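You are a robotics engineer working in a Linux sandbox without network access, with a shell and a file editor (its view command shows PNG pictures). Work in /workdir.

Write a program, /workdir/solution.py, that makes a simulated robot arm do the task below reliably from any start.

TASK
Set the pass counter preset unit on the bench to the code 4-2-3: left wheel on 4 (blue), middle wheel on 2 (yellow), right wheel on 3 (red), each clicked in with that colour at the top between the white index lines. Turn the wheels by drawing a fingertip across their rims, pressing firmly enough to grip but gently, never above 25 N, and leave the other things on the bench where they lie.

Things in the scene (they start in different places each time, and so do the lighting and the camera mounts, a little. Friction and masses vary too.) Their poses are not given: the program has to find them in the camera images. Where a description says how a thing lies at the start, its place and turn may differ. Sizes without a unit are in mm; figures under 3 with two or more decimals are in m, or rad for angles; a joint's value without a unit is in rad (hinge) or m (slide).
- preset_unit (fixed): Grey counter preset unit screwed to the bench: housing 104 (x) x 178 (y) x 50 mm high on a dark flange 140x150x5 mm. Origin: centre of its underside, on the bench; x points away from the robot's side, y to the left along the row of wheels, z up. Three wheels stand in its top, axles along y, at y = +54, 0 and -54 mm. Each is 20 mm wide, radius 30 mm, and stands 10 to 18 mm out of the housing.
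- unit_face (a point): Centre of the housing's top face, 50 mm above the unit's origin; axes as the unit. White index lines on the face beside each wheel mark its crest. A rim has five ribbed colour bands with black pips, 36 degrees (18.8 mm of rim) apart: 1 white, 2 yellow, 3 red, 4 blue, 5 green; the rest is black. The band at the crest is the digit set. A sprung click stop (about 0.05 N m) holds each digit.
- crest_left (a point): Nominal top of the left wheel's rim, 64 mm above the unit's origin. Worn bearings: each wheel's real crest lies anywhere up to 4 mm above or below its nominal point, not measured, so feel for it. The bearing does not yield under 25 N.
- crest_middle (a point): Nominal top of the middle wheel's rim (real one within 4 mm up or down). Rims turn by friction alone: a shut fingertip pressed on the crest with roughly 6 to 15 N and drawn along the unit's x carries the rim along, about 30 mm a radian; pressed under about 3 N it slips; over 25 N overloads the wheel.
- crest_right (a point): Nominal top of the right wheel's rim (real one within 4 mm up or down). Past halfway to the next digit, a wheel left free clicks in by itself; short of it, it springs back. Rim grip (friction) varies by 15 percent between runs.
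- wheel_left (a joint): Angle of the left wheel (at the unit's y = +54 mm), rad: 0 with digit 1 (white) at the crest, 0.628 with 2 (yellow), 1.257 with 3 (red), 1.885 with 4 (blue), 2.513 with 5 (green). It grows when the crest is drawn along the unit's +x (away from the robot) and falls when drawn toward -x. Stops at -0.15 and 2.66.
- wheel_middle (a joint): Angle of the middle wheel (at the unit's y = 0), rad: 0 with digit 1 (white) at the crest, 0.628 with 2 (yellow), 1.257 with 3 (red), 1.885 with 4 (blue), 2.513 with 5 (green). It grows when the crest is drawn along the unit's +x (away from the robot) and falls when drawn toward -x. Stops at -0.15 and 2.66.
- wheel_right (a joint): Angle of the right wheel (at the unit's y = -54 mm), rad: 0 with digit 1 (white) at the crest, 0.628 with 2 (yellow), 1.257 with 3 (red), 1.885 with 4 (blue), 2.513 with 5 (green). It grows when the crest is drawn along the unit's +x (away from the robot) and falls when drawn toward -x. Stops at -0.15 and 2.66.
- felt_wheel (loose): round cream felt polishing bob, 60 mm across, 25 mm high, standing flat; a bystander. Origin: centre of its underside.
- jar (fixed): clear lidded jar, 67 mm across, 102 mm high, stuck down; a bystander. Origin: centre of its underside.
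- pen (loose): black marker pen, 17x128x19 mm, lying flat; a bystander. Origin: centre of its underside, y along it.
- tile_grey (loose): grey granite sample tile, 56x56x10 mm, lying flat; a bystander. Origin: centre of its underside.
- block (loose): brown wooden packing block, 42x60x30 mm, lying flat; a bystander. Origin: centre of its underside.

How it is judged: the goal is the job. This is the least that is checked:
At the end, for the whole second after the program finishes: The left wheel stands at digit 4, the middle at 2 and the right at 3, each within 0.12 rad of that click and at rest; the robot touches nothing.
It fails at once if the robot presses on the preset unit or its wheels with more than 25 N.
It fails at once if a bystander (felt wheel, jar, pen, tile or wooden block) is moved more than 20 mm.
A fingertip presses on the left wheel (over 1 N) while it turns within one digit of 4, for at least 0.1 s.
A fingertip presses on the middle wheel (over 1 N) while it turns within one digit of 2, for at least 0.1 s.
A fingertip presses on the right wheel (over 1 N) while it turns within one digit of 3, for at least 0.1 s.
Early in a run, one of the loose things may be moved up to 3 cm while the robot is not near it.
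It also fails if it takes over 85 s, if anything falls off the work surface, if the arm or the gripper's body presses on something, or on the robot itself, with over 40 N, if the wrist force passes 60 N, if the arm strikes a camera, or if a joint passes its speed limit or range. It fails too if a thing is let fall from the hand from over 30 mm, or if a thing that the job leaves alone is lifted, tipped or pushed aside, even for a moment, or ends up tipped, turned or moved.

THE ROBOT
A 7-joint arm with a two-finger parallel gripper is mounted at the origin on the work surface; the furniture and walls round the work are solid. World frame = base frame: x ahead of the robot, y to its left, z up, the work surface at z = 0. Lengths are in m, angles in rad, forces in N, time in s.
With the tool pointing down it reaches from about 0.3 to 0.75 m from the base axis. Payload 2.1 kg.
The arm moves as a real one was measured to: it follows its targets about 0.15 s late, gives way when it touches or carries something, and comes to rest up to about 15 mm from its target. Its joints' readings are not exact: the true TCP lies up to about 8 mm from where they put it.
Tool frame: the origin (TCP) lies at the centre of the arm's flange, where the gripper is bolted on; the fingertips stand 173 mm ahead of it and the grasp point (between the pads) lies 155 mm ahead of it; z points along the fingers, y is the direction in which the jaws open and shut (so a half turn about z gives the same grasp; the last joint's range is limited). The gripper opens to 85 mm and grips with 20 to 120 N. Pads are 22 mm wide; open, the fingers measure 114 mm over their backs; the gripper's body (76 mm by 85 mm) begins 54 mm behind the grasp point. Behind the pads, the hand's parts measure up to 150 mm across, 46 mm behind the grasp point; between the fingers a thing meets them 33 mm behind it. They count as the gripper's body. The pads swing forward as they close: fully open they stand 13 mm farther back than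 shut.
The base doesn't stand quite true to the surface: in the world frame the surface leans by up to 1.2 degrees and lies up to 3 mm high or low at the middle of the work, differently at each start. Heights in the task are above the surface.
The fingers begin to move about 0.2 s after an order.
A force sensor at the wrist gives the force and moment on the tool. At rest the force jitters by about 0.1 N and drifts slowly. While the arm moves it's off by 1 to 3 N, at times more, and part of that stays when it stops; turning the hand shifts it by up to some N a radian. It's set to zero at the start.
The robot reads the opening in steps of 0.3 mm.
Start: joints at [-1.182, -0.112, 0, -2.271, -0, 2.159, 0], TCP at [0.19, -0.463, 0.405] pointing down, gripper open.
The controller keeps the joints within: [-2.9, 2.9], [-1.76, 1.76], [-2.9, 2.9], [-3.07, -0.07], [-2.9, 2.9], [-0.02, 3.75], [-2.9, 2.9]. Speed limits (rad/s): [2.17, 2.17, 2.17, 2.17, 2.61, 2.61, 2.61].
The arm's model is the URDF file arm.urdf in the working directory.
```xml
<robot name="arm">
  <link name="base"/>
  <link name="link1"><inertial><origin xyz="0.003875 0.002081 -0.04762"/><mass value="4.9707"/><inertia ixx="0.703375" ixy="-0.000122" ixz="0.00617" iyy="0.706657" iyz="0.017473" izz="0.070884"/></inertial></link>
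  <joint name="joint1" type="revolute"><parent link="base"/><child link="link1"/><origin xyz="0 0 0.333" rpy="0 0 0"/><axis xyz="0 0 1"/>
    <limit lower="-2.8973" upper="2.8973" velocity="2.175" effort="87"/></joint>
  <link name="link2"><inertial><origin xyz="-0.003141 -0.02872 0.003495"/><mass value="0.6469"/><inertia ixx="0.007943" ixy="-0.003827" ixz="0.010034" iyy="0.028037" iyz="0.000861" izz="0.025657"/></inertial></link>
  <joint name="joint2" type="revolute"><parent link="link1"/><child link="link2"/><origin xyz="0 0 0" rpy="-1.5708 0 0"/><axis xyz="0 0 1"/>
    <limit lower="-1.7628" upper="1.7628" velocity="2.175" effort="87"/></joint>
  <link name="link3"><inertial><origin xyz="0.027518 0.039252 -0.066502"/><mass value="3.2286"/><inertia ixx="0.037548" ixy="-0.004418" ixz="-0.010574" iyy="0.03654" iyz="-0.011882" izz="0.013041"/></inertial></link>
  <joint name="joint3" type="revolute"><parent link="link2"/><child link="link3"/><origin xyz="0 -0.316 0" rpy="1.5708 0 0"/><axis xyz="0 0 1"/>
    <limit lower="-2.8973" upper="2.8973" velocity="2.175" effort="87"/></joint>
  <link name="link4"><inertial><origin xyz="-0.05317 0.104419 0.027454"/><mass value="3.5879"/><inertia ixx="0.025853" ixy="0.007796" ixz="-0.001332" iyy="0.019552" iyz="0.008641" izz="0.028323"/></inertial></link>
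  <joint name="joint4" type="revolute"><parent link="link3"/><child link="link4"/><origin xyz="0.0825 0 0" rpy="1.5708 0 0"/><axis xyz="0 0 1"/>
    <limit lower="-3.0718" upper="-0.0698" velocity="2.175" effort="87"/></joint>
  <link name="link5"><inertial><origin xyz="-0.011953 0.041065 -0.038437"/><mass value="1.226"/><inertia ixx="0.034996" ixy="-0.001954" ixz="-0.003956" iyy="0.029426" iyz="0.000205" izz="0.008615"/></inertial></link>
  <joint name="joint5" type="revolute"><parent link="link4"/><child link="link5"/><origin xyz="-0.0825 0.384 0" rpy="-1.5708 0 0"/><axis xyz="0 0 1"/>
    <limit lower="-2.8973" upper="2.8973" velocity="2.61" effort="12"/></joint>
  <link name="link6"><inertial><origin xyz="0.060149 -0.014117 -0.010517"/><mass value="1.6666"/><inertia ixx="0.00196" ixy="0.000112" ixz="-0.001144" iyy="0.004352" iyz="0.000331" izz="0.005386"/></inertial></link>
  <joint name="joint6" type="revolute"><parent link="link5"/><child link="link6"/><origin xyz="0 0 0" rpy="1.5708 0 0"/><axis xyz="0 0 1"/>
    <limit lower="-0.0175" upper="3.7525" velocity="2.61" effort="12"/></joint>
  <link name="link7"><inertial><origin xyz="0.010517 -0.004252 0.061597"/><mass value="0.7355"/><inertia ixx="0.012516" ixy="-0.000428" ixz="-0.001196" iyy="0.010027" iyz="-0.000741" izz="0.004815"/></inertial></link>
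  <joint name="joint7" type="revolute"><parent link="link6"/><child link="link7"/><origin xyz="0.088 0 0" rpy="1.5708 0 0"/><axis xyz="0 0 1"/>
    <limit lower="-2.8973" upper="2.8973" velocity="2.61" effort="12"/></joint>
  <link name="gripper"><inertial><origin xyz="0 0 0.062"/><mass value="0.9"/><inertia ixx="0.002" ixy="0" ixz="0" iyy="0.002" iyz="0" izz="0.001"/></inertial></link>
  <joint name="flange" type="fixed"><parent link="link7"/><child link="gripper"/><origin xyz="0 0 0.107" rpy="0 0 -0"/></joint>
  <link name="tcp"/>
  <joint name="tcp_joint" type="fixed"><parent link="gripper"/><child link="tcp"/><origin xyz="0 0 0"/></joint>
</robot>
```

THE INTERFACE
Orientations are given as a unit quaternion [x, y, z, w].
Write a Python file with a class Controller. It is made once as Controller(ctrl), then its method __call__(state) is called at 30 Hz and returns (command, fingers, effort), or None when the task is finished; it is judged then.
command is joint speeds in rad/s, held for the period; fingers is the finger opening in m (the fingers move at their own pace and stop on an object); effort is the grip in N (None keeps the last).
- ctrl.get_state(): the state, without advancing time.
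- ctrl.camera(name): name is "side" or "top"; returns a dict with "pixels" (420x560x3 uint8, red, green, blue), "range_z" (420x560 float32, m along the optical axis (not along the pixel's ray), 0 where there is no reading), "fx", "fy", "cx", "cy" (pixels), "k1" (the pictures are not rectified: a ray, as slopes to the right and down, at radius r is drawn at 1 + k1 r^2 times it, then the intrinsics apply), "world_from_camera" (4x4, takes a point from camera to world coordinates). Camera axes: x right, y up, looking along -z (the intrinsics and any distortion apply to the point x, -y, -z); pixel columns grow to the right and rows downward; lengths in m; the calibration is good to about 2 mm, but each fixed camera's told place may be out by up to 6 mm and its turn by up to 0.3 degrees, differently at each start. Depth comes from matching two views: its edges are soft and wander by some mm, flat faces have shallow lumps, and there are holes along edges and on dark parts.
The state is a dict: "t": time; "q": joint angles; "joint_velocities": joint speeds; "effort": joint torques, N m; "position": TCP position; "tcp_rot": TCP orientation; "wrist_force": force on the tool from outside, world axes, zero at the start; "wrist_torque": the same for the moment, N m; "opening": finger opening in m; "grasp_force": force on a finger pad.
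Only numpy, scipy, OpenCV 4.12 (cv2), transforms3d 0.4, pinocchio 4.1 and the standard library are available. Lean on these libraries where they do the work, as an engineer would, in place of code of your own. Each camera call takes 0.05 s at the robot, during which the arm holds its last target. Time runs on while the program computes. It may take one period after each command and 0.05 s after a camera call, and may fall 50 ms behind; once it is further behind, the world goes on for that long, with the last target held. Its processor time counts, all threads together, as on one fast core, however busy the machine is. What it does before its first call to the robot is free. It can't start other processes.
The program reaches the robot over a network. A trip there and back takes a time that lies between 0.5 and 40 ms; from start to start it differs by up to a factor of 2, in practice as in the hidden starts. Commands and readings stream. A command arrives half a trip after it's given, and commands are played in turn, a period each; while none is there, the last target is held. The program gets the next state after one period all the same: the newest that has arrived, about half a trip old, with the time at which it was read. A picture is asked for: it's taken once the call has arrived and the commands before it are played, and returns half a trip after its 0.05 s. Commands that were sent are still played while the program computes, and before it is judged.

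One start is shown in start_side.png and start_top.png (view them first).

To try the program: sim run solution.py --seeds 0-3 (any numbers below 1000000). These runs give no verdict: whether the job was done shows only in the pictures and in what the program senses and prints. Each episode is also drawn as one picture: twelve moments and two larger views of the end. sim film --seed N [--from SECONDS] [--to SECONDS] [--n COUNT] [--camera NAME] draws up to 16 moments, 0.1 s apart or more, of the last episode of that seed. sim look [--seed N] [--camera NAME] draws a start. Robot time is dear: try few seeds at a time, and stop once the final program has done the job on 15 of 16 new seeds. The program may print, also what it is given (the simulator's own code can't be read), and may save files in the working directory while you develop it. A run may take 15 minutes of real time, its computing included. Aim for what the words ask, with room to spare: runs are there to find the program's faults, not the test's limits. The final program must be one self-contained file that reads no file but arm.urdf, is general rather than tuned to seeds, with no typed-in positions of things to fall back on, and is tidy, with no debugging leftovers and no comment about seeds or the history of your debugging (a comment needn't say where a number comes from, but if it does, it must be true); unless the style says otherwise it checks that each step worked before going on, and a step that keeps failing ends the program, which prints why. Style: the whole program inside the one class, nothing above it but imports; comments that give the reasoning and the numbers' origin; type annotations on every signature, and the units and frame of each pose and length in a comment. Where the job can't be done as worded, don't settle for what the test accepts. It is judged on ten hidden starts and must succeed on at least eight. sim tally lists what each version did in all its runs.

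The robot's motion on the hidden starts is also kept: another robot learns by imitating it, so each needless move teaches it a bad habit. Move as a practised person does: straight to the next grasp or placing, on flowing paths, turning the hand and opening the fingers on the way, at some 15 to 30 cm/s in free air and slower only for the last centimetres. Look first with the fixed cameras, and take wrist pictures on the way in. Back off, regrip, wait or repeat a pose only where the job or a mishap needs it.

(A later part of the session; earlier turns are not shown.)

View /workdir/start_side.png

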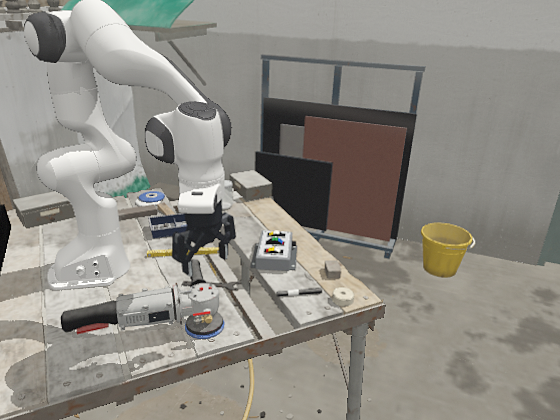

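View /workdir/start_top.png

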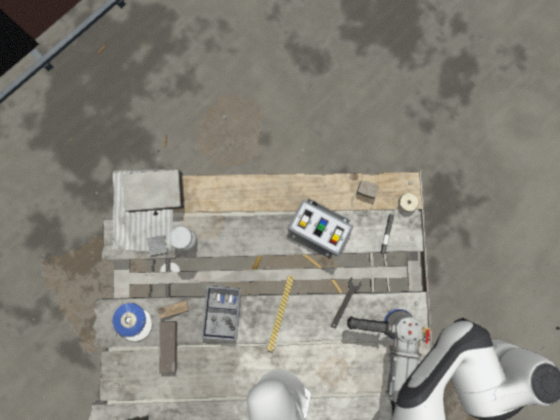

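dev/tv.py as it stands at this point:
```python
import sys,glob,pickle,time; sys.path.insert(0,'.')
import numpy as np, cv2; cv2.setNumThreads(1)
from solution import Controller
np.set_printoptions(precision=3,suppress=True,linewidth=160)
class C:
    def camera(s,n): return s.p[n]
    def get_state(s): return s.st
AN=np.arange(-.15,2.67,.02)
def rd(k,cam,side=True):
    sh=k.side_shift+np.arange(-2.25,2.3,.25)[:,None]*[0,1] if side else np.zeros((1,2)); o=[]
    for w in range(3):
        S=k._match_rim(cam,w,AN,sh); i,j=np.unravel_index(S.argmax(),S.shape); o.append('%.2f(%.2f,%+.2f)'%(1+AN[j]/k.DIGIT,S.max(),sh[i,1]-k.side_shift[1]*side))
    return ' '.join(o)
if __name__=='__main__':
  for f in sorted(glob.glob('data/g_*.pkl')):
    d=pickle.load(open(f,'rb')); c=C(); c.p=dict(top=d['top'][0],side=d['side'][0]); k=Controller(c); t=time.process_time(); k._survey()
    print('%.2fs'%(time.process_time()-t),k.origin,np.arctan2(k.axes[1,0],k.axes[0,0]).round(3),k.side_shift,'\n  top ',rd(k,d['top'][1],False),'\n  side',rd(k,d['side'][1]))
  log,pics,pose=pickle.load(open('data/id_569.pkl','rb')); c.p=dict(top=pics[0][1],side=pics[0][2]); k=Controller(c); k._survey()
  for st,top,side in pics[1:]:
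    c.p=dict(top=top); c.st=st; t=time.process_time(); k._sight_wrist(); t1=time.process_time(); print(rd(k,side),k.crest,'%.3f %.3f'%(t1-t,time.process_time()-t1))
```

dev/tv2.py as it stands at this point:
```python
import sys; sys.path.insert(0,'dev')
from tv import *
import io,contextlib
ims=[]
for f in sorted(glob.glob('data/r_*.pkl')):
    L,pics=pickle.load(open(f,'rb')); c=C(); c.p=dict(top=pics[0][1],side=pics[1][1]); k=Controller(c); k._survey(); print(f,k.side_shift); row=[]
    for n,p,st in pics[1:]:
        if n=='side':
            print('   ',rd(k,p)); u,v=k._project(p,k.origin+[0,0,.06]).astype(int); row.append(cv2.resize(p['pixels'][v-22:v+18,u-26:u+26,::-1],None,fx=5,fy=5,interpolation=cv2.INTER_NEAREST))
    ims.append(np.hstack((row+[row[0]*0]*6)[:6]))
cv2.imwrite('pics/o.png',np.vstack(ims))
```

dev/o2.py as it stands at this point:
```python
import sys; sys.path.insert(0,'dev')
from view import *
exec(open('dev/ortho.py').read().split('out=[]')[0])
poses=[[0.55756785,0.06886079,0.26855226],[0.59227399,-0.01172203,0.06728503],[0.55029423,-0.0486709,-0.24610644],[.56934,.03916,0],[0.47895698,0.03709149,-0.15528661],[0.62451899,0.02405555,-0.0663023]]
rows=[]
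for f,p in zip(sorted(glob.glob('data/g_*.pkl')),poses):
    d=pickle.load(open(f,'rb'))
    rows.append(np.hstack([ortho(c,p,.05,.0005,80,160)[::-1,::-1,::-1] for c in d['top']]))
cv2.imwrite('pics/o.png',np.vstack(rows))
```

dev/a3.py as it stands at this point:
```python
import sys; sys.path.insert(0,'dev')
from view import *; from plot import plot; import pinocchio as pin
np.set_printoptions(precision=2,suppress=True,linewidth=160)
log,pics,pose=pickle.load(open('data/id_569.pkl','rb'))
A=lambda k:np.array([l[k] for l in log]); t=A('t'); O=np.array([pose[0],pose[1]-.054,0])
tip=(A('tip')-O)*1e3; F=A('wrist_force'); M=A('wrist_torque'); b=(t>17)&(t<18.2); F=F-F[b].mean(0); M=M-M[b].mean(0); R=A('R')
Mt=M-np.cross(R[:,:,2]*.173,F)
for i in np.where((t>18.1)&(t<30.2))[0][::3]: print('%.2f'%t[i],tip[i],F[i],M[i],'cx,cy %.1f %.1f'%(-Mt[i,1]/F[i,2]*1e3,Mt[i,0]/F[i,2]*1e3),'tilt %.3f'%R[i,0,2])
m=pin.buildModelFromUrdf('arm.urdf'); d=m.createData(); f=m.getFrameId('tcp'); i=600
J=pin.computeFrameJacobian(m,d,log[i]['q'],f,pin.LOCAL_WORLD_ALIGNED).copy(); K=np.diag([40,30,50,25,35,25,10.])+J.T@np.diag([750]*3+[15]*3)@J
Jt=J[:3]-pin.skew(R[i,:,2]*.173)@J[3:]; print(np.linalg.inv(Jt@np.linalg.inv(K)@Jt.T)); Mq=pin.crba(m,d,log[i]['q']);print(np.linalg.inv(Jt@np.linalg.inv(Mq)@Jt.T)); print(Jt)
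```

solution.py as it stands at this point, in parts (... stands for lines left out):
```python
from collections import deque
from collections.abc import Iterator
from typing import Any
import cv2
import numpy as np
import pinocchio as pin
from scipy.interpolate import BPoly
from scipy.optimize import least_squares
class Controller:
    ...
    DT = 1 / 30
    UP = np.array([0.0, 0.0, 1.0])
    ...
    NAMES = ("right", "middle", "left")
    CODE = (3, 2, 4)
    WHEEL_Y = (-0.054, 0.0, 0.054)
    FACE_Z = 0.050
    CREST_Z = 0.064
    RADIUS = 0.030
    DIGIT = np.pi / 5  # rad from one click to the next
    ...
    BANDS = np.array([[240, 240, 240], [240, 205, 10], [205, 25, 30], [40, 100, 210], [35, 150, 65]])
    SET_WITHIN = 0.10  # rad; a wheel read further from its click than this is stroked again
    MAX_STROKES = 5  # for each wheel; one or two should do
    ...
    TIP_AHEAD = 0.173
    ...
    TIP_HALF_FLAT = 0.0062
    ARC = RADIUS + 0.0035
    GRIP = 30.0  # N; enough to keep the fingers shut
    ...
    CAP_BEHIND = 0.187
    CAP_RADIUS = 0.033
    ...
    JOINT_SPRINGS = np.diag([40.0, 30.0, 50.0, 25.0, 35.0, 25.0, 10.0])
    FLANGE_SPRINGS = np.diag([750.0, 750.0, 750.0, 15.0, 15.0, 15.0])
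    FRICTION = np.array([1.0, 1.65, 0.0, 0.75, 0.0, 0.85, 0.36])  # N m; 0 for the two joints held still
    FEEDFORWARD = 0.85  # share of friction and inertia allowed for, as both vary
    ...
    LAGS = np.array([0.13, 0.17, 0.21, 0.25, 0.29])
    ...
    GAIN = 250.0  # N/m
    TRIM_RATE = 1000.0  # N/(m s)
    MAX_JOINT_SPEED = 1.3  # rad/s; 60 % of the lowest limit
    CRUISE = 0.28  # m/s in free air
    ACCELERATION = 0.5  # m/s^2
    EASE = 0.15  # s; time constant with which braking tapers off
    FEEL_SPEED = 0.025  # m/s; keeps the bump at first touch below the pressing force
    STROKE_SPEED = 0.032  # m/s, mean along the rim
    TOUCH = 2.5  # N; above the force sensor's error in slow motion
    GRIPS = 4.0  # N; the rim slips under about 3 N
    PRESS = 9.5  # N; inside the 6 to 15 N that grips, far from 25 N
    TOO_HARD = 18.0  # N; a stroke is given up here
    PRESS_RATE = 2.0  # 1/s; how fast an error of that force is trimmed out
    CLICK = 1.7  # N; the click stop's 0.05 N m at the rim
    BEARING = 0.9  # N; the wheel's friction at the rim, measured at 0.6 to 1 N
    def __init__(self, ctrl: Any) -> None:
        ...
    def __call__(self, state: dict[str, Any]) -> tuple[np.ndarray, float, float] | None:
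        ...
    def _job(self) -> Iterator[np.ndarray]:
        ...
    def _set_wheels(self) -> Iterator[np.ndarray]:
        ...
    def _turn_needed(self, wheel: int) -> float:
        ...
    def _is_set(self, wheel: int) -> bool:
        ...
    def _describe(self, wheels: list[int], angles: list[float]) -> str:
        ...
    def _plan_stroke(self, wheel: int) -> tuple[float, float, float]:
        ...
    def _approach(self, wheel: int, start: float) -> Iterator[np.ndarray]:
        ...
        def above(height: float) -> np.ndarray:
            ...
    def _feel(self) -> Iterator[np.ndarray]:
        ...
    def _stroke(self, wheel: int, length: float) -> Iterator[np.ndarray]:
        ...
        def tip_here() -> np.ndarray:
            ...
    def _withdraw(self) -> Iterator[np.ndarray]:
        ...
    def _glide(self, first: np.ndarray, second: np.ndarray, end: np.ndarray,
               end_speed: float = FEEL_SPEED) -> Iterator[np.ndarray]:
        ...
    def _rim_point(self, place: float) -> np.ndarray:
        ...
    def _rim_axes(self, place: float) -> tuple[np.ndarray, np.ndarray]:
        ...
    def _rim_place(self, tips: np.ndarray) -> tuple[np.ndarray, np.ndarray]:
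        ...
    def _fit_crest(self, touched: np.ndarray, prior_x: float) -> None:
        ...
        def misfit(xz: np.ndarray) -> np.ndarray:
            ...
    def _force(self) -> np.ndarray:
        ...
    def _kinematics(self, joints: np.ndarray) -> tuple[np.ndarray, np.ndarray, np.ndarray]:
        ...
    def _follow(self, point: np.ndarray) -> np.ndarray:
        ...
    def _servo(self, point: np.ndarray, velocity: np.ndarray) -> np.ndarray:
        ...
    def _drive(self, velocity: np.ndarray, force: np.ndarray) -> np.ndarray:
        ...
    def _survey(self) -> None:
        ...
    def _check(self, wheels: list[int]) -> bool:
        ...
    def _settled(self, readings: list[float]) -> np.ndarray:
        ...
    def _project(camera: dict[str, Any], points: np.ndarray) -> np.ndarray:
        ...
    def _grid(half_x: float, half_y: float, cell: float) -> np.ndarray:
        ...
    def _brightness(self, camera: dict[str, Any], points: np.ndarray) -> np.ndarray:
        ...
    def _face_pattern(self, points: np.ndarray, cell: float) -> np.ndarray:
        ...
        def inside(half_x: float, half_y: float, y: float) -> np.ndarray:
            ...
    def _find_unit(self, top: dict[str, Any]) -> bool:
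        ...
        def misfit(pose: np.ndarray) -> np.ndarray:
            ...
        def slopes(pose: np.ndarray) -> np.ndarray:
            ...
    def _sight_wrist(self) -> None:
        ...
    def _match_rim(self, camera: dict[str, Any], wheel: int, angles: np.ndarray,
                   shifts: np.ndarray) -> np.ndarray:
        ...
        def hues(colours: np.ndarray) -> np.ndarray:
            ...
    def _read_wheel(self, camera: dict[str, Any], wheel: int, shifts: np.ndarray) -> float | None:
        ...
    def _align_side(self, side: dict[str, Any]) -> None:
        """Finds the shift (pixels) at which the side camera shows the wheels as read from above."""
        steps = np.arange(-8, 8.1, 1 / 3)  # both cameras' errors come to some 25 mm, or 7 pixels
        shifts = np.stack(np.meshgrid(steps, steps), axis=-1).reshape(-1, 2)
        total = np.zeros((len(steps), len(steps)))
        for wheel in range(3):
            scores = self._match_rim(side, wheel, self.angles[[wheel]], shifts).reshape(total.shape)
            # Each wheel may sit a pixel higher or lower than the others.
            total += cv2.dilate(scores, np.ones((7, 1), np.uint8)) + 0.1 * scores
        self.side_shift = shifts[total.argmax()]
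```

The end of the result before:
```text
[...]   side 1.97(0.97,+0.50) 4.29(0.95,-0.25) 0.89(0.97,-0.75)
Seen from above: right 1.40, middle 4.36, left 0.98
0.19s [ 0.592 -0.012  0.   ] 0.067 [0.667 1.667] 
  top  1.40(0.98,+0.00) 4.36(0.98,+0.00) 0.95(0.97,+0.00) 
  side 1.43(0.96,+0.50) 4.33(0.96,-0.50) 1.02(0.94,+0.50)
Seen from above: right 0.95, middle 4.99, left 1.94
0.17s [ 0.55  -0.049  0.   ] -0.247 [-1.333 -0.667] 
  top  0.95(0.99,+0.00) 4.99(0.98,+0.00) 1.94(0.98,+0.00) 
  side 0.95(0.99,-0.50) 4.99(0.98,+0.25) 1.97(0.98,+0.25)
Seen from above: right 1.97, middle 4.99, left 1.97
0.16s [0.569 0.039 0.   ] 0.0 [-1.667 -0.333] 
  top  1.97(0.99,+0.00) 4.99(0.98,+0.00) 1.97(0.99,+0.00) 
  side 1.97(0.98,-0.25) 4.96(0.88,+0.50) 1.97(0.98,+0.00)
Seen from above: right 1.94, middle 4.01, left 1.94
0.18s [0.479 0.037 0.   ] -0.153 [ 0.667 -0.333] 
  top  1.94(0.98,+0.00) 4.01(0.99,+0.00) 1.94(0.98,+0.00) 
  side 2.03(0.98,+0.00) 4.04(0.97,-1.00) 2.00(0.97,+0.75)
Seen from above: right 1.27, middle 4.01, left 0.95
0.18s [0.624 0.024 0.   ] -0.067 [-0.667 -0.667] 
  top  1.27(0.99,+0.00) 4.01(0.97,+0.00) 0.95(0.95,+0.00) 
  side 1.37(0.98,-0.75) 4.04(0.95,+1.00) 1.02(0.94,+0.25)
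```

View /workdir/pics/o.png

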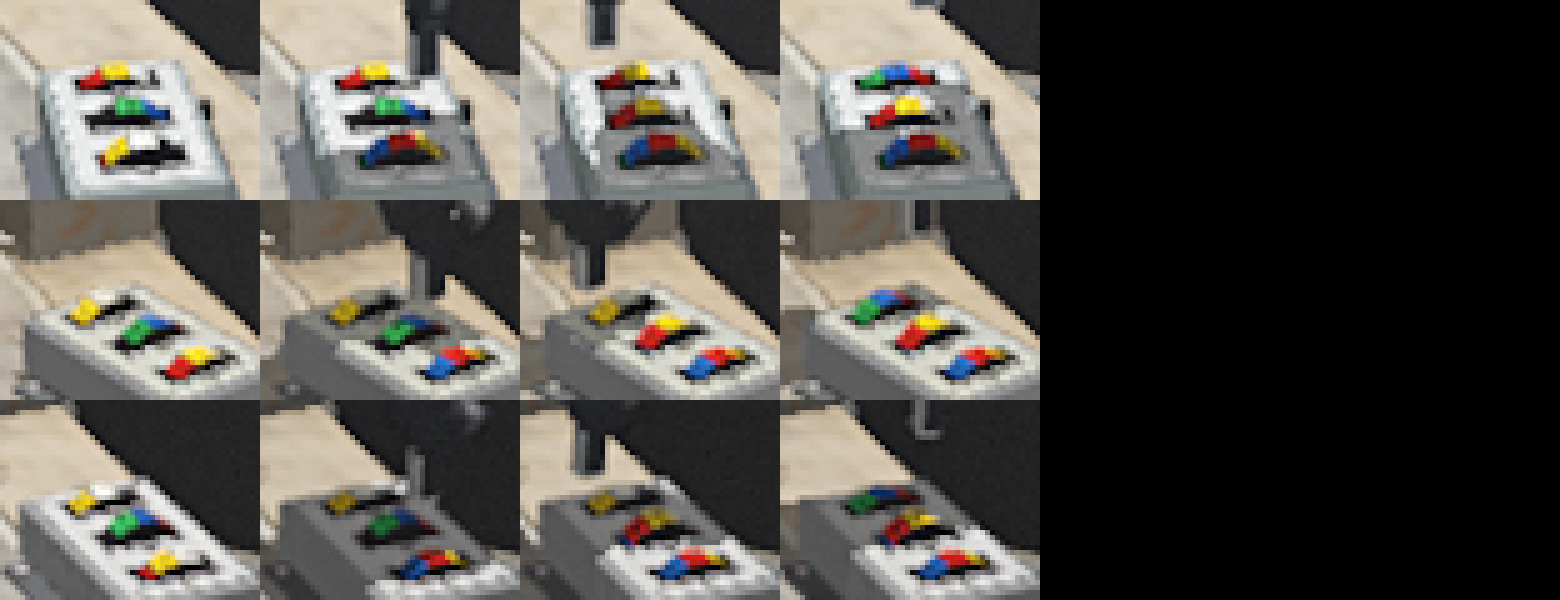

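```bash
cd /workdir; cat > dev/tv3.py <<'E'
import sys,io,contextlib; sys.path.insert(0,'dev')
from tv import *
src=open('solution.py').read()
sets=[]
for f in sorted(glob.glob('data/r_*.pkl')):
    L,p=pickle.load(open(f,'rb')); sets.append((p[0][1],[x[1] for x in p if x[0]=='side']))
for f in sorted(glob.glob('data/g_*.pkl')):
    d=pickle.load(open(f,'rb')); sets.append((d['top'][0],d['side']))
L,p,_=pickle.load(open('data/id_569.pkl','rb')); sets.append((p[0][1],[p[i][2] for i in(0,1,7,8,9)]))
for rad,sig,st in[(2,.7,'1 / 3'),(1.5,.7,'1 / 3'),(1.2,.7,'1 / 3'),(1.5,.55,'1 / 3'),(1.5,.55,'1 / 4'),(1.2,.55,'1 / 4'),(1.5,.7,'1 / 4')]:
    ns={}; exec(src.replace('< 2.0**2','< %f**2'%rad).replace('0.7**2','%f**2'%sig).replace('8.1, 1 / 3','8.1, '+st).replace('(7, 1)','(9, 1)' if '4' in st else '(7, 1)'),ns); E=[];S=[]
    for top,sides in sets:
        c=C(); c.p=dict(top=top,side=sides[0]); k=ns['Controller'](c)
        with contextlib.redirect_stdout(io.StringIO()): k._survey()
        sh=k.side_shift+np.arange(-2.25,2.3,.25)[:,None]*[0,1]
        for p in sides[1:]:
            for w in range(3):
                s=k._match_rim(p,w,AN,sh).max(0); a=AN[s.argmax()]; t=round(a/k.DIGIT)*k.DIGIT
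                if abs(k.angles[w]-a)<abs(t-a) or abs(k.angles[w]-a)<.1: t=k.angles[w]
                E.append(a-t); S.append(s.max())
    print(rad,sig,st,'mean %.3f sd %.3f max %.3f minscore %.2f'%(np.mean(E),np.std(E),np.abs(E).max(),min(S)))
E
OMP_NUM_THREADS=1 python dev/tv3.py; sed -n 1,400p solution.py
```

```text
2 0.7 1 / 3 mean -0.011 sd 0.025 max 0.070 minscore 0.84
1.5 0.7 1 / 3 mean -0.012 sd 0.023 max 0.070 minscore 0.89
1.2 0.7 1 / 3 mean -0.012 sd 0.024 max 0.090 minscore 0.90
1.5 0.55 1 / 3 mean -0.004 sd 0.022 max 0.060 minscore 0.90
1.5 0.55 1 / 4 mean -0.004 sd 0.024 max 0.050 minscore 0.90
1.2 0.55 1 / 4 mean -0.003 sd 0.024 max 0.050 minscore 0.91
1.5 0.7 1 / 4 mean -0.005 sd 0.025 max 0.050 minscore 0.89
from collections import deque
from collections.abc import Iterator
from typing import Any

import cv2
import numpy as np
import pinocchio as pin
from scipy.interpolate import BPoly
from scipy.optimize import least_squares


class Controller:
    """Sets the counter preset unit to 4-2-3, one fingertip stroke for each wheel.

    The top camera gives the unit's pose and the wheels' angles. The shut fingertip feels for a
    rim, presses on it and follows it over the crest for as long a path as the wheel must roll.
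    The wheels are taken from right to left, away from the side camera, so that this camera can
    check each wheel before the next is touched.

    Units are m, rad, N and s. Frames: "world" is the robot's base frame; "unit" has its origin
    under the housing's centre, x along the strokes, y along the row of wheels and z up.
    """

    DT = 1 / 30
    UP = np.array([0.0, 0.0, 1.0])

    # The unit, from the task's description (m, unit frame). Wheels are listed right to left.
    NAMES = ("right", "middle", "left")
    CODE = (3, 2, 4)
    WHEEL_Y = (-0.054, 0.0, 0.054)
    FACE_Z = 0.050
    CREST_Z = 0.064
    RADIUS = 0.030
    DIGIT = np.pi / 5  # rad from one click to the next
    # RGB of bands 1 to 5 as the cameras show them; only their departure from grey is used.
    BANDS = np.array([[240, 240, 240], [240, 205, 10], [205, 25, 30], [40, 100, 210], [35, 150, 65]])
    SET_WITHIN = 0.10  # rad; a wheel read further from its click than this is stroked again
    MAX_STROKES = 5  # for each wheel; one or two should do

    # The hand (m, tool frame). The pads' width lies along the stroke, so that the drag acts
    # across the finger linkage and cannot open it.
    TIP_AHEAD = 0.173
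    # Fitted to the tip's path over the rims: a flat between corners rounded to 3.5 mm.
    TIP_HALF_FLAT = 0.0062
    ARC = RADIUS + 0.0035
    GRIP = 30.0  # N; enough to keep the fingers shut
    # The dark round cap on top of the wrist, on the tool's axis; measured in top pictures.
    CAP_BEHIND = 0.187
    CAP_RADIUS = 0.033

    # The arm acts as springs between its targets and its joints. These were fitted to its
    # joint torques: N m/rad at the joints, plus N/m and N m/rad at the flange.
    JOINT_SPRINGS = np.diag([40.0, 30.0, 50.0, 25.0, 35.0, 25.0, 10.0])
    FLANGE_SPRINGS = np.diag([750.0, 750.0, 750.0, 15.0, 15.0, 15.0])
    FRICTION = np.array([1.0, 1.65, 0.0, 0.75, 0.0, 0.85, 0.36])  # N m; 0 for the two joints held still
    FEEDFORWARD = 0.85  # share of friction and inertia allowed for, as both vary
    # Its readings trail the targets by about 0.21 s, round trip included: the expected tip
    # position is the mean of the references of these ages (s).
    LAGS = np.array([0.13, 0.17, 0.21, 0.25, 0.29])
    # An outer loop takes out the rest. It is soft, because it acts through that lag.
    GAIN = 250.0  # N/m
    TRIM_RATE = 1000.0  # N/(m s)
    MAX_JOINT_SPEED = 1.3  # rad/s; 60 % of the lowest limit

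    CRUISE = 0.28  # m/s in free air
    ACCELERATION = 0.5  # m/s^2
    EASE = 0.15  # s; time constant with which braking tapers off
    FEEL_SPEED = 0.025  # m/s; keeps the bump at first touch below the pressing force
    STROKE_SPEED = 0.032  # m/s, mean along the rim
    TOUCH = 2.5  # N; above the force sensor's error in slow motion
    GRIPS = 4.0  # N; the rim slips under about 3 N
    PRESS = 9.5  # N; inside the 6 to 15 N that grips, far from 25 N
    TOO_HARD = 18.0  # N; a stroke is given up here
    PRESS_RATE = 2.0  # 1/s; how fast an error of that force is trimmed out
    CLICK = 1.7  # N; the click stop's 0.05 N m at the rim
    BEARING = 0.9  # N; the wheel's friction at the rim, measured at 0.6 to 1 N

    def __init__(self, ctrl: Any) -> None:
        self.ctrl = ctrl
        self.model = pin.buildModelFromUrdf("arm.urdf")
        self.data = self.model.createData()
        self.flange = self.model.getFrameId("tcp")
        self.job = self._job()

        self.state: dict[str, Any] = {}
        self.tip = np.zeros(3)  # fingertip by the joint readings (m, world)
        self.point = np.zeros(3)  # fingertip reference (m, world)
        self.rotation = np.eye(3)  # tool orientation reference (world)
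        self.speed = 0.0  # of the reference (m/s)
        self.leave = self.UP  # direction in which the next path sets out (world)
        self.history: deque[np.ndarray] = deque(maxlen=12)  # rows of time and reference
        self.trim = np.zeros(3)  # integral part of the outer loop (N, world)
        self.push = np.zeros(3)  # force that the tip is to exert (N, world)
        self.free_joints = np.zeros(7)  # joint angles that put the tip on its reference
        self.rates = np.zeros(7)  # their speeds
        self.joint_target = np.zeros(7)  # the sum of all commands so far
        self.force_zero = np.zeros(3)  # wrist force with nothing touched (N, world)

        self.origin = np.zeros(3)  # of the unit, as the top camera places it (m, world)
        self.axes = np.eye(3)  # columns: the unit's axes (world)
        self.angles = np.zeros(3)  # of the wheels, as last read
        self.side_shift = np.zeros(2)  # error of the side camera's told pose (pixels)
        # The middle of the row of crests, by the joint readings (m, unit frame). Sight and
        # touch move it off its nominal place to cancel the errors of camera and arm.
        self.crest = np.array([0.0, 0.0, self.CREST_Z])
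        self.crest_felt = False

    def __call__(self, state: dict[str, Any]) -> tuple[np.ndarray, float, float] | None:
        self.state = state
        self.tip = self._kinematics(state["q"])[0]
        command = next(self.job, None)
        return None if command is None else (command, 0.0, self.GRIP)

    # ---------------------------------------------------------------- the job

    def _job(self) -> Iterator[np.ndarray]:
        """Yields joint speeds until the code is set or a step has failed for good."""
        self.free_joints = self.state["q"].copy()
        self.joint_target = self.state["q"].copy()
        self.point, self.rotation, _ = self._kinematics(self.state["q"])
        try:
            self._survey()
            yield from self._set_wheels()
            print("The code is set.")
        except RuntimeError as reason:
            print("Stopped:", reason)

    def _set_wheels(self) -> Iterator[np.ndarray]:
        """Strokes the wheels until a last look, with the hand clear, finds all three set."""
        strokes = [0, 0, 0]
        unchecked = None  # the wheel whose angle is as planned rather than as seen
        while True:
            wheel = next((w for w in range(3) if not self._is_set(w)), None)
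            if wheel is None:
                yield from self._withdraw()
                unchecked = None
                self._check([0, 1, 2])
                if all(self._is_set(w) for w in range(3)):
                    return
                continue
            if strokes[wheel] == self.MAX_STROKES:
                raise RuntimeError(f"the {self.NAMES[wheel]} wheel is not set after {strokes[wheel]} strokes")

            turn, start, length = self._plan_stroke(wheel)
            yield from self._approach(wheel, start)
            # The last stroke is checked here, where the hand has to slow down anyway.
            previous, unchecked = unchecked, None
            if previous is not None and not self._check([previous]):
                continue
            strokes[wheel] += 1
            if (yield from self._feel()):
                yield from self._stroke(wheel, length)
                self.angles[wheel] += turn
                unchecked = wheel

    def _turn_needed(self, wheel: int) -> float:
        """The angle (rad) from the wheel's last reading to its digit of the code."""
        return (self.CODE[wheel] - 1) * self.DIGIT - self.angles[wheel]

    def _is_set(self, wheel: int) -> bool:
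        return abs(self._turn_needed(wheel)) < self.SET_WITHIN

    def _describe(self, wheels: list[int], angles: list[float]) -> str:
        """These wheels' angles (rad) in words, as digits."""
        return ", ".join(f"{self.NAMES[w]} {1 + a / self.DIGIT:.2f}" for w, a in zip(wheels, angles))

    def _plan_stroke(self, wheel: int) -> tuple[float, float, float]:
        """The wheel's next turn (rad), and the stroke's start and signed length (m on the rim path).

        Three digits at once would take the tip 7 mm below the crest, too near a housing that may
        be only 10 mm below it. So a turn of over 2.45 digits (4 mm) stops at a click on the way.
        """
        turn = self._turn_needed(wheel)
        way = np.sign(turn)
        while abs(turn) > 2.45 * self.DIGIT:
            turn -= way * self.DIGIT
        length = abs(turn) * self.RADIUS
        # Strokes are centred on the crest, but the first ends at least 19 mm past it: the slope
        # there shows where along x the crest is.
        end = length / 2 if self.crest_felt else max(length / 2, 0.019)
        return turn, way * (end - length), way * length

    # ---------------------------------------------------------------- moves

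    def _approach(self, wheel: int, start: float) -> Iterator[np.ndarray]:
        """Flies to just above the start (m along the rim path) of a stroke."""
        def above(height: float) -> np.ndarray:
            """The point (m, world) this high (m) over the start."""
            spot = self.crest + self._rim_point(start) + [0, self.WHEEL_Y[wheel], height]
            return self.origin + self.axes @ spot

        if self.crest_felt:
            # Two crests differ by up to 8 mm, and by 1 mm more for the bench's lean.
            arch = max(0.4 * np.linalg.norm(above(0.011) - self.point), 0.015)
            yield from self._glide(self.point + arch * self.leave, above(0.011 + arch), above(0.011))
            return
        self.crest = np.array([0.0, 0.0, self.CREST_Z])
        # Keep the height until over the unit; the fingers shut and the hand turns on the way.
        # Crest (4 mm), bench (6 mm) and arm (8 mm) add up to 18 mm of doubt about the height.
        level = above(0.12)
        level[2] = max(level[2], self.point[2])
        yield from self._glide((self.point + level) / 2, level, above(0.045), 0.05)
        if self.state["opening"] > 0.003:
            raise RuntimeError("the fingers did not shut")
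        self._sight_wrist()
        yield from self._glide(self.point - [0, 0, 0.008], above(0.028), above(0.018))

    def _feel(self) -> Iterator[np.ndarray]:
        """Sinks until the tip touches; returns whether it did.

        It sinks straight down, so that where it lands on the rim does not depend on the crest's
        unknown height. The force sensor's offset is tracked from readings at least 0.1 s old.
        """
        sink = -self.FEEL_SPEED * self.UP
        forces = [self.state["wrist_force"]] * 3
        floor = self.point[2] - 0.045
        self.speed = 0.0
        while self.point[2] > floor:
            self.force_zero = np.median(forces[-15:-2], axis=0)
            if self._force()[2] > self.TOUCH and len(forces) > 6:
                return True
            forces.append(self.state["wrist_force"])
            yield self._servo(self.point + sink * self.DT, sink)
        print("No rim felt where one was expected.")
        self.crest_felt = False
        return False

    def _stroke(self, wheel: int, length: float) -> Iterator[np.ndarray]:
        """Presses on the rim just touched and rolls it by length (m, positive along unit x)."""
        def tip_here() -> np.ndarray:
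            """The tip (m) in the unit frame, with y counted from this wheel."""
            return self.axes.T @ (self.tip - self.origin) - [0, self.WHEEL_Y[wheel], 0]

        touched = [tip_here()]
        prior_x = self.crest[0]
        self._fit_crest(np.array(touched), prior_x)
        self.history.clear()  # the tip has stopped on the rim, whatever the references were
        duration = 0.4 + abs(length) / self.STROKE_SPEED
        way, clock = np.sign(length), 0.0
        press, draw = self.PRESS, 0.0  # N, trimmed as it goes: into the rim and along it
        for _ in range(int((duration + 2.5) / self.DT)):
            if np.linalg.norm(self._force()) > self.TOO_HARD:
                print(f"Stroke on the {self.NAMES[wheel]} wheel given up: the force rose too high.")
                break
            pressing = self._force() @ self.leave
            gripping = pressing > self.GRIPS
            if gripping:
                touched.append(tip_here())
                self._fit_crest(np.array(touched), prior_x)
                clock += self.DT  # the stroke only advances while the tip grips
            start, place = self._rim_place(np.array([touched[0], tip_here()]) - self.crest)[0]
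            self.leave = self._rim_axes(place)[1]
            slow = np.linalg.norm(touched[-1] - touched[-3:][0]) / (2 * self.DT) < 0.025
            if clock > duration and slow and abs(start + length - place) < 0.002:
                break  # near enough for the click stop to take over

            phase = np.pi * min(clock / duration, 1.0)
            goal = start + length * (1 - np.cos(phase)) / 2
            speed = gripping * length * np.sin(phase) * np.pi / (2 * duration)
            spot = self.crest + self._rim_point(goal) + [0, self.WHEEL_Y[wheel], 0]
            behind = self._follow(self.origin + self.axes @ spot) @ self._rim_axes(place)[0]
            draw += self.TRIM_RATE * behind * self.DT
            press += self.PRESS_RATE * (self.PRESS - pressing) * self.DT
            # The push takes effect when the tip is about halfway to the goal. The wheel is all but
            # free, so the press must point at its axle. The click stop holds the wheel back on
            # leaving a digit and draws it on towards the next.
            due = (place + goal) / 2
            tangent, normal = self._rim_axes(due)
            digits_left = np.clip((start + length - due) * way, 1e-4, abs(length) - 5e-4) / (self.RADIUS * self.DIGIT)
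            drag = way * (self.BEARING + self.CLICK * (2 * (digits_left % 1) - 1))
            self.push = (drag + draw + self.GAIN * behind) * tangent - press * normal
            yield self._drive(speed * self._rim_axes(goal)[0], self.push)
        self.crest_felt = True

    def _withdraw(self) -> Iterator[np.ndarray]:
        """Lifts the tip 45 mm, out of the side camera's view of the wheels, and lets it arrive."""
        end = self.point + 0.010 * self.leave + [0, 0, 0.035]
        yield from self._glide(self.point + 0.015 * self.leave, end - [0, 0, 0.010], end)
        for _ in range(int(self.LAGS.mean() / self.DT)):
            yield self._servo(end, np.zeros(3))

    def _glide(self, first: np.ndarray, second: np.ndarray, end: np.ndarray,
               end_speed: float = FEEL_SPEED) -> Iterator[np.ndarray]:
        """Follows a cubic Bezier curve (control points in m, world), squaring up to the unit."""
        curve = BPoly(np.array([self.point, first, second, end])[:, None], [0, 1])
        shares = np.linspace(0, 1, 200)
        along = np.r_[0, np.cumsum(np.linalg.norm(np.diff(curve(shares), axis=0), axis=1))]
        start_rotation = self.rotation
        turn = pin.log3(self.axes @ np.diag([1.0, -1.0, -1.0]) @ start_rotation.T)
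        done = 0.0
        while done < along[-1]:
            left = along[-1] - done
            # The braking tapers off; a sudden end to it would make the soft arm overshoot.
            braking = np.sqrt((self.ACCELERATION * self.EASE) ** 2 + 2 * self.ACCELERATION * left)
            braking += end_speed - self.ACCELERATION * self.EASE
            self.speed = min(self.CRUISE, self.speed + self.ACCELERATION * self.DT, braking)
            done = min(done + self.speed * self.DT, along[-1])
            self.rotation = pin.exp3(turn * np.sin(np.pi / 2 * done / along[-1]) ** 2) @ start_rotation
            share = np.interp(done, along, shares)
            heading = curve(share, nu=1)
            yield self._servo(curve(share), self.speed * heading / (np.linalg.norm(heading) + 1e-9))
        self.speed, self.leave = end_speed, self.UP

    # ---------------------------------------------------------------- the tip on a rim

    def _rim_point(self, place: float) -> np.ndarray:
        """The tip's centre (m from the crest, unit axes) at a place on its path over the rim.

        The tip's flat crosses the crest in a straight line; beyond that its corner rides down the
        rim on an arc. Place is the distance (m) along this path from its middle. Without slip,
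        the rim rolls by just that distance on both parts.
        """
        flat = np.clip(place, -self.TIP_HALF_FLAT, self.TIP_HALF_FLAT)
        slope = (place - flat) / self.ARC
        return np.array([flat + self.ARC * np.sin(slope), 0.0, self.ARC * (np.cos(slope) - 1)])

    def _rim_axes(self, place: float) -> tuple[np.ndarray, np.ndarray]:
        """The path's tangent and outward normal (world) at a place (m) on it."""
        slope = (place - np.clip(place, -self.TIP_HALF_FLAT, self.TIP_HALF_FLAT)) / self.ARC
        tangent, _, normal = (self.axes @ pin.rpy.rpyToMatrix(0, slope, 0)).T
        return tangent, normal

    def _rim_place(self, tips: np.ndarray) -> tuple[np.ndarray, np.ndarray]:
        """Place on, and gap above, the rim path (m) for tips (m from the crest, unit axes)."""
        flat = np.clip(tips[..., 0], -self.TIP_HALF_FLAT, self.TIP_HALF_FLAT)
        x, z = tips[..., 0] - flat, tips[..., 2] + self.ARC
        return flat + self.ARC * np.arctan2(x, z), np.hypot(x, z) - self.ARC

    def _fit_crest(self, touched: np.ndarray, prior_x: float) -> None:
        """Fits the crest's x and z to tip positions on the rim (m, unit frame).

        The prior x is good to some 3 mm. The path's shape is good to some 0.2 mm, counted once
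        for all points, since the hand's tilt puts the same error into all of them.
        """
        def misfit(xz: np.ndarray) -> np.ndarray:
            gaps = self._rim_place(touched - [xz[0], 0, xz[1]])[1]
            return np.r_[gaps / (0.0002 * np.sqrt(len(gaps))), (xz[0] - prior_x) / 0.003]

        self.crest[[0, 2]] = least_squares(misfit, self.crest[[0, 2]], method="lm", xtol=1e-4).x

    # ---------------------------------------------------------------- the arm

    def _force(self) -> np.ndarray:
        """The contact force on the tip (N, world)."""
        return self.state["wrist_force"] - self.force_zero

    def _kinematics(self, joints: np.ndarray) -> tuple[np.ndarray, np.ndarray, np.ndarray]:
        """Tip position (m), tool orientation and the flange's Jacobian, all in the world frame."""
        jacobian = pin.computeFrameJacobian(self.model, self.data, joints, self.flange,
                                            pin.LOCAL_WORLD_ALIGNED)
        pose = pin.updateFramePlacement(self.model, self.data, self.flange)
        return pose.translation + self.TIP_AHEAD * pose.rotation[:, 2], pose.rotation.copy(), jacobian

    def _follow(self, point: np.ndarray) -> np.ndarray:
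        """Makes point the reference; returns how far the tip is from where it is due (m, world)."""
        now = self.state["t"]
        self.point = point
        self.history.append(np.r_[now, point])
        times, *axes = np.array(self.history).T
        trail = np.array([np.interp(now - self.LAGS, times, axis) for axis in axes])
        # In fast motion the error is mostly doubt about the lag, so it fades out from 12 cm/s.
        speed = np.linalg.norm(trail[:, 0] - trail[:, -1]) / np.ptp(self.LAGS)
        return (trail.mean(axis=1) - self.tip) / (1 + (speed / 0.12) ** 4)

    def _servo(self, point: np.ndarray, velocity: np.ndarray) -> np.ndarray:
        """Joint speeds that take the free tip through point (m) at velocity (m/s), both world."""
        error = self._follow(point)
        self.trim = np.clip(self.trim + self.TRIM_RATE * error * self.DT, -8.0, 8.0)
        self.push *= 0.6  # lets go of a rim within 0.2 s
        return self._drive(velocity, self.push + self.GAIN * error)

    def _drive(self, velocity: np.ndarray, force: np.ndarray) -> np.ndarray:
        """Joint speeds for the reference, moving at velocity (m/s) and exerting force (N), world."""
        # Newton steps with joint 3 left at its start value, which keeps the elbow upright.
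        moving = [0, 1, 3, 4, 5, 6]
        for _ in range(3):
            tip, rotation, jacobian = self._kinematics(self.free_joints)
            at_tip = jacobian.copy()
            at_tip[:3] -= pin.skew(self.TIP_AHEAD * rotation[:, 2]) @ jacobian[3:]
            miss = np.r_[self.point - tip, pin.log3(self.rotation @ rotation.T)]
            self.free_joints[moving] += np.linalg.solve(at_tip[:, moving], miss)
        change = np.zeros(7)
        change[moving] = 0.5 * (np.linalg.solve(at_tip[:, moving], np.r_[velocity, 0, 0, 0])
                                - self.rates[moving])
        self.rates += change

        # The targets stand off by as much as makes the springs give the torques wanted.
        torques = at_tip[:3].T @ (force + self.trim)
        torques += self.FEEDFORWARD * (self.FRICTION * np.tanh(self.rates / 0.02)
                                       + pin.crba(self.model, self.data, self.free_joints) @ change / self.DT)
        springs = self.JOINT_SPRINGS + jacobian.T @ self.FLANGE_SPRINGS @ jacobian
        wanted = self.free_joints + np.linalg.solve(springs, torques)
        speeds = 0.6 * (wanted - self.joint_target) / self.DT  # spreads steps over a few periods
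        speeds /= max(1.0, np.abs(speeds).max() / self.MAX_JOINT_SPEED)
        self.joint_target += speeds * self.DT
        return speeds

    # ---------------------------------------------------------------- vision

    def _survey(self) -> None:
```

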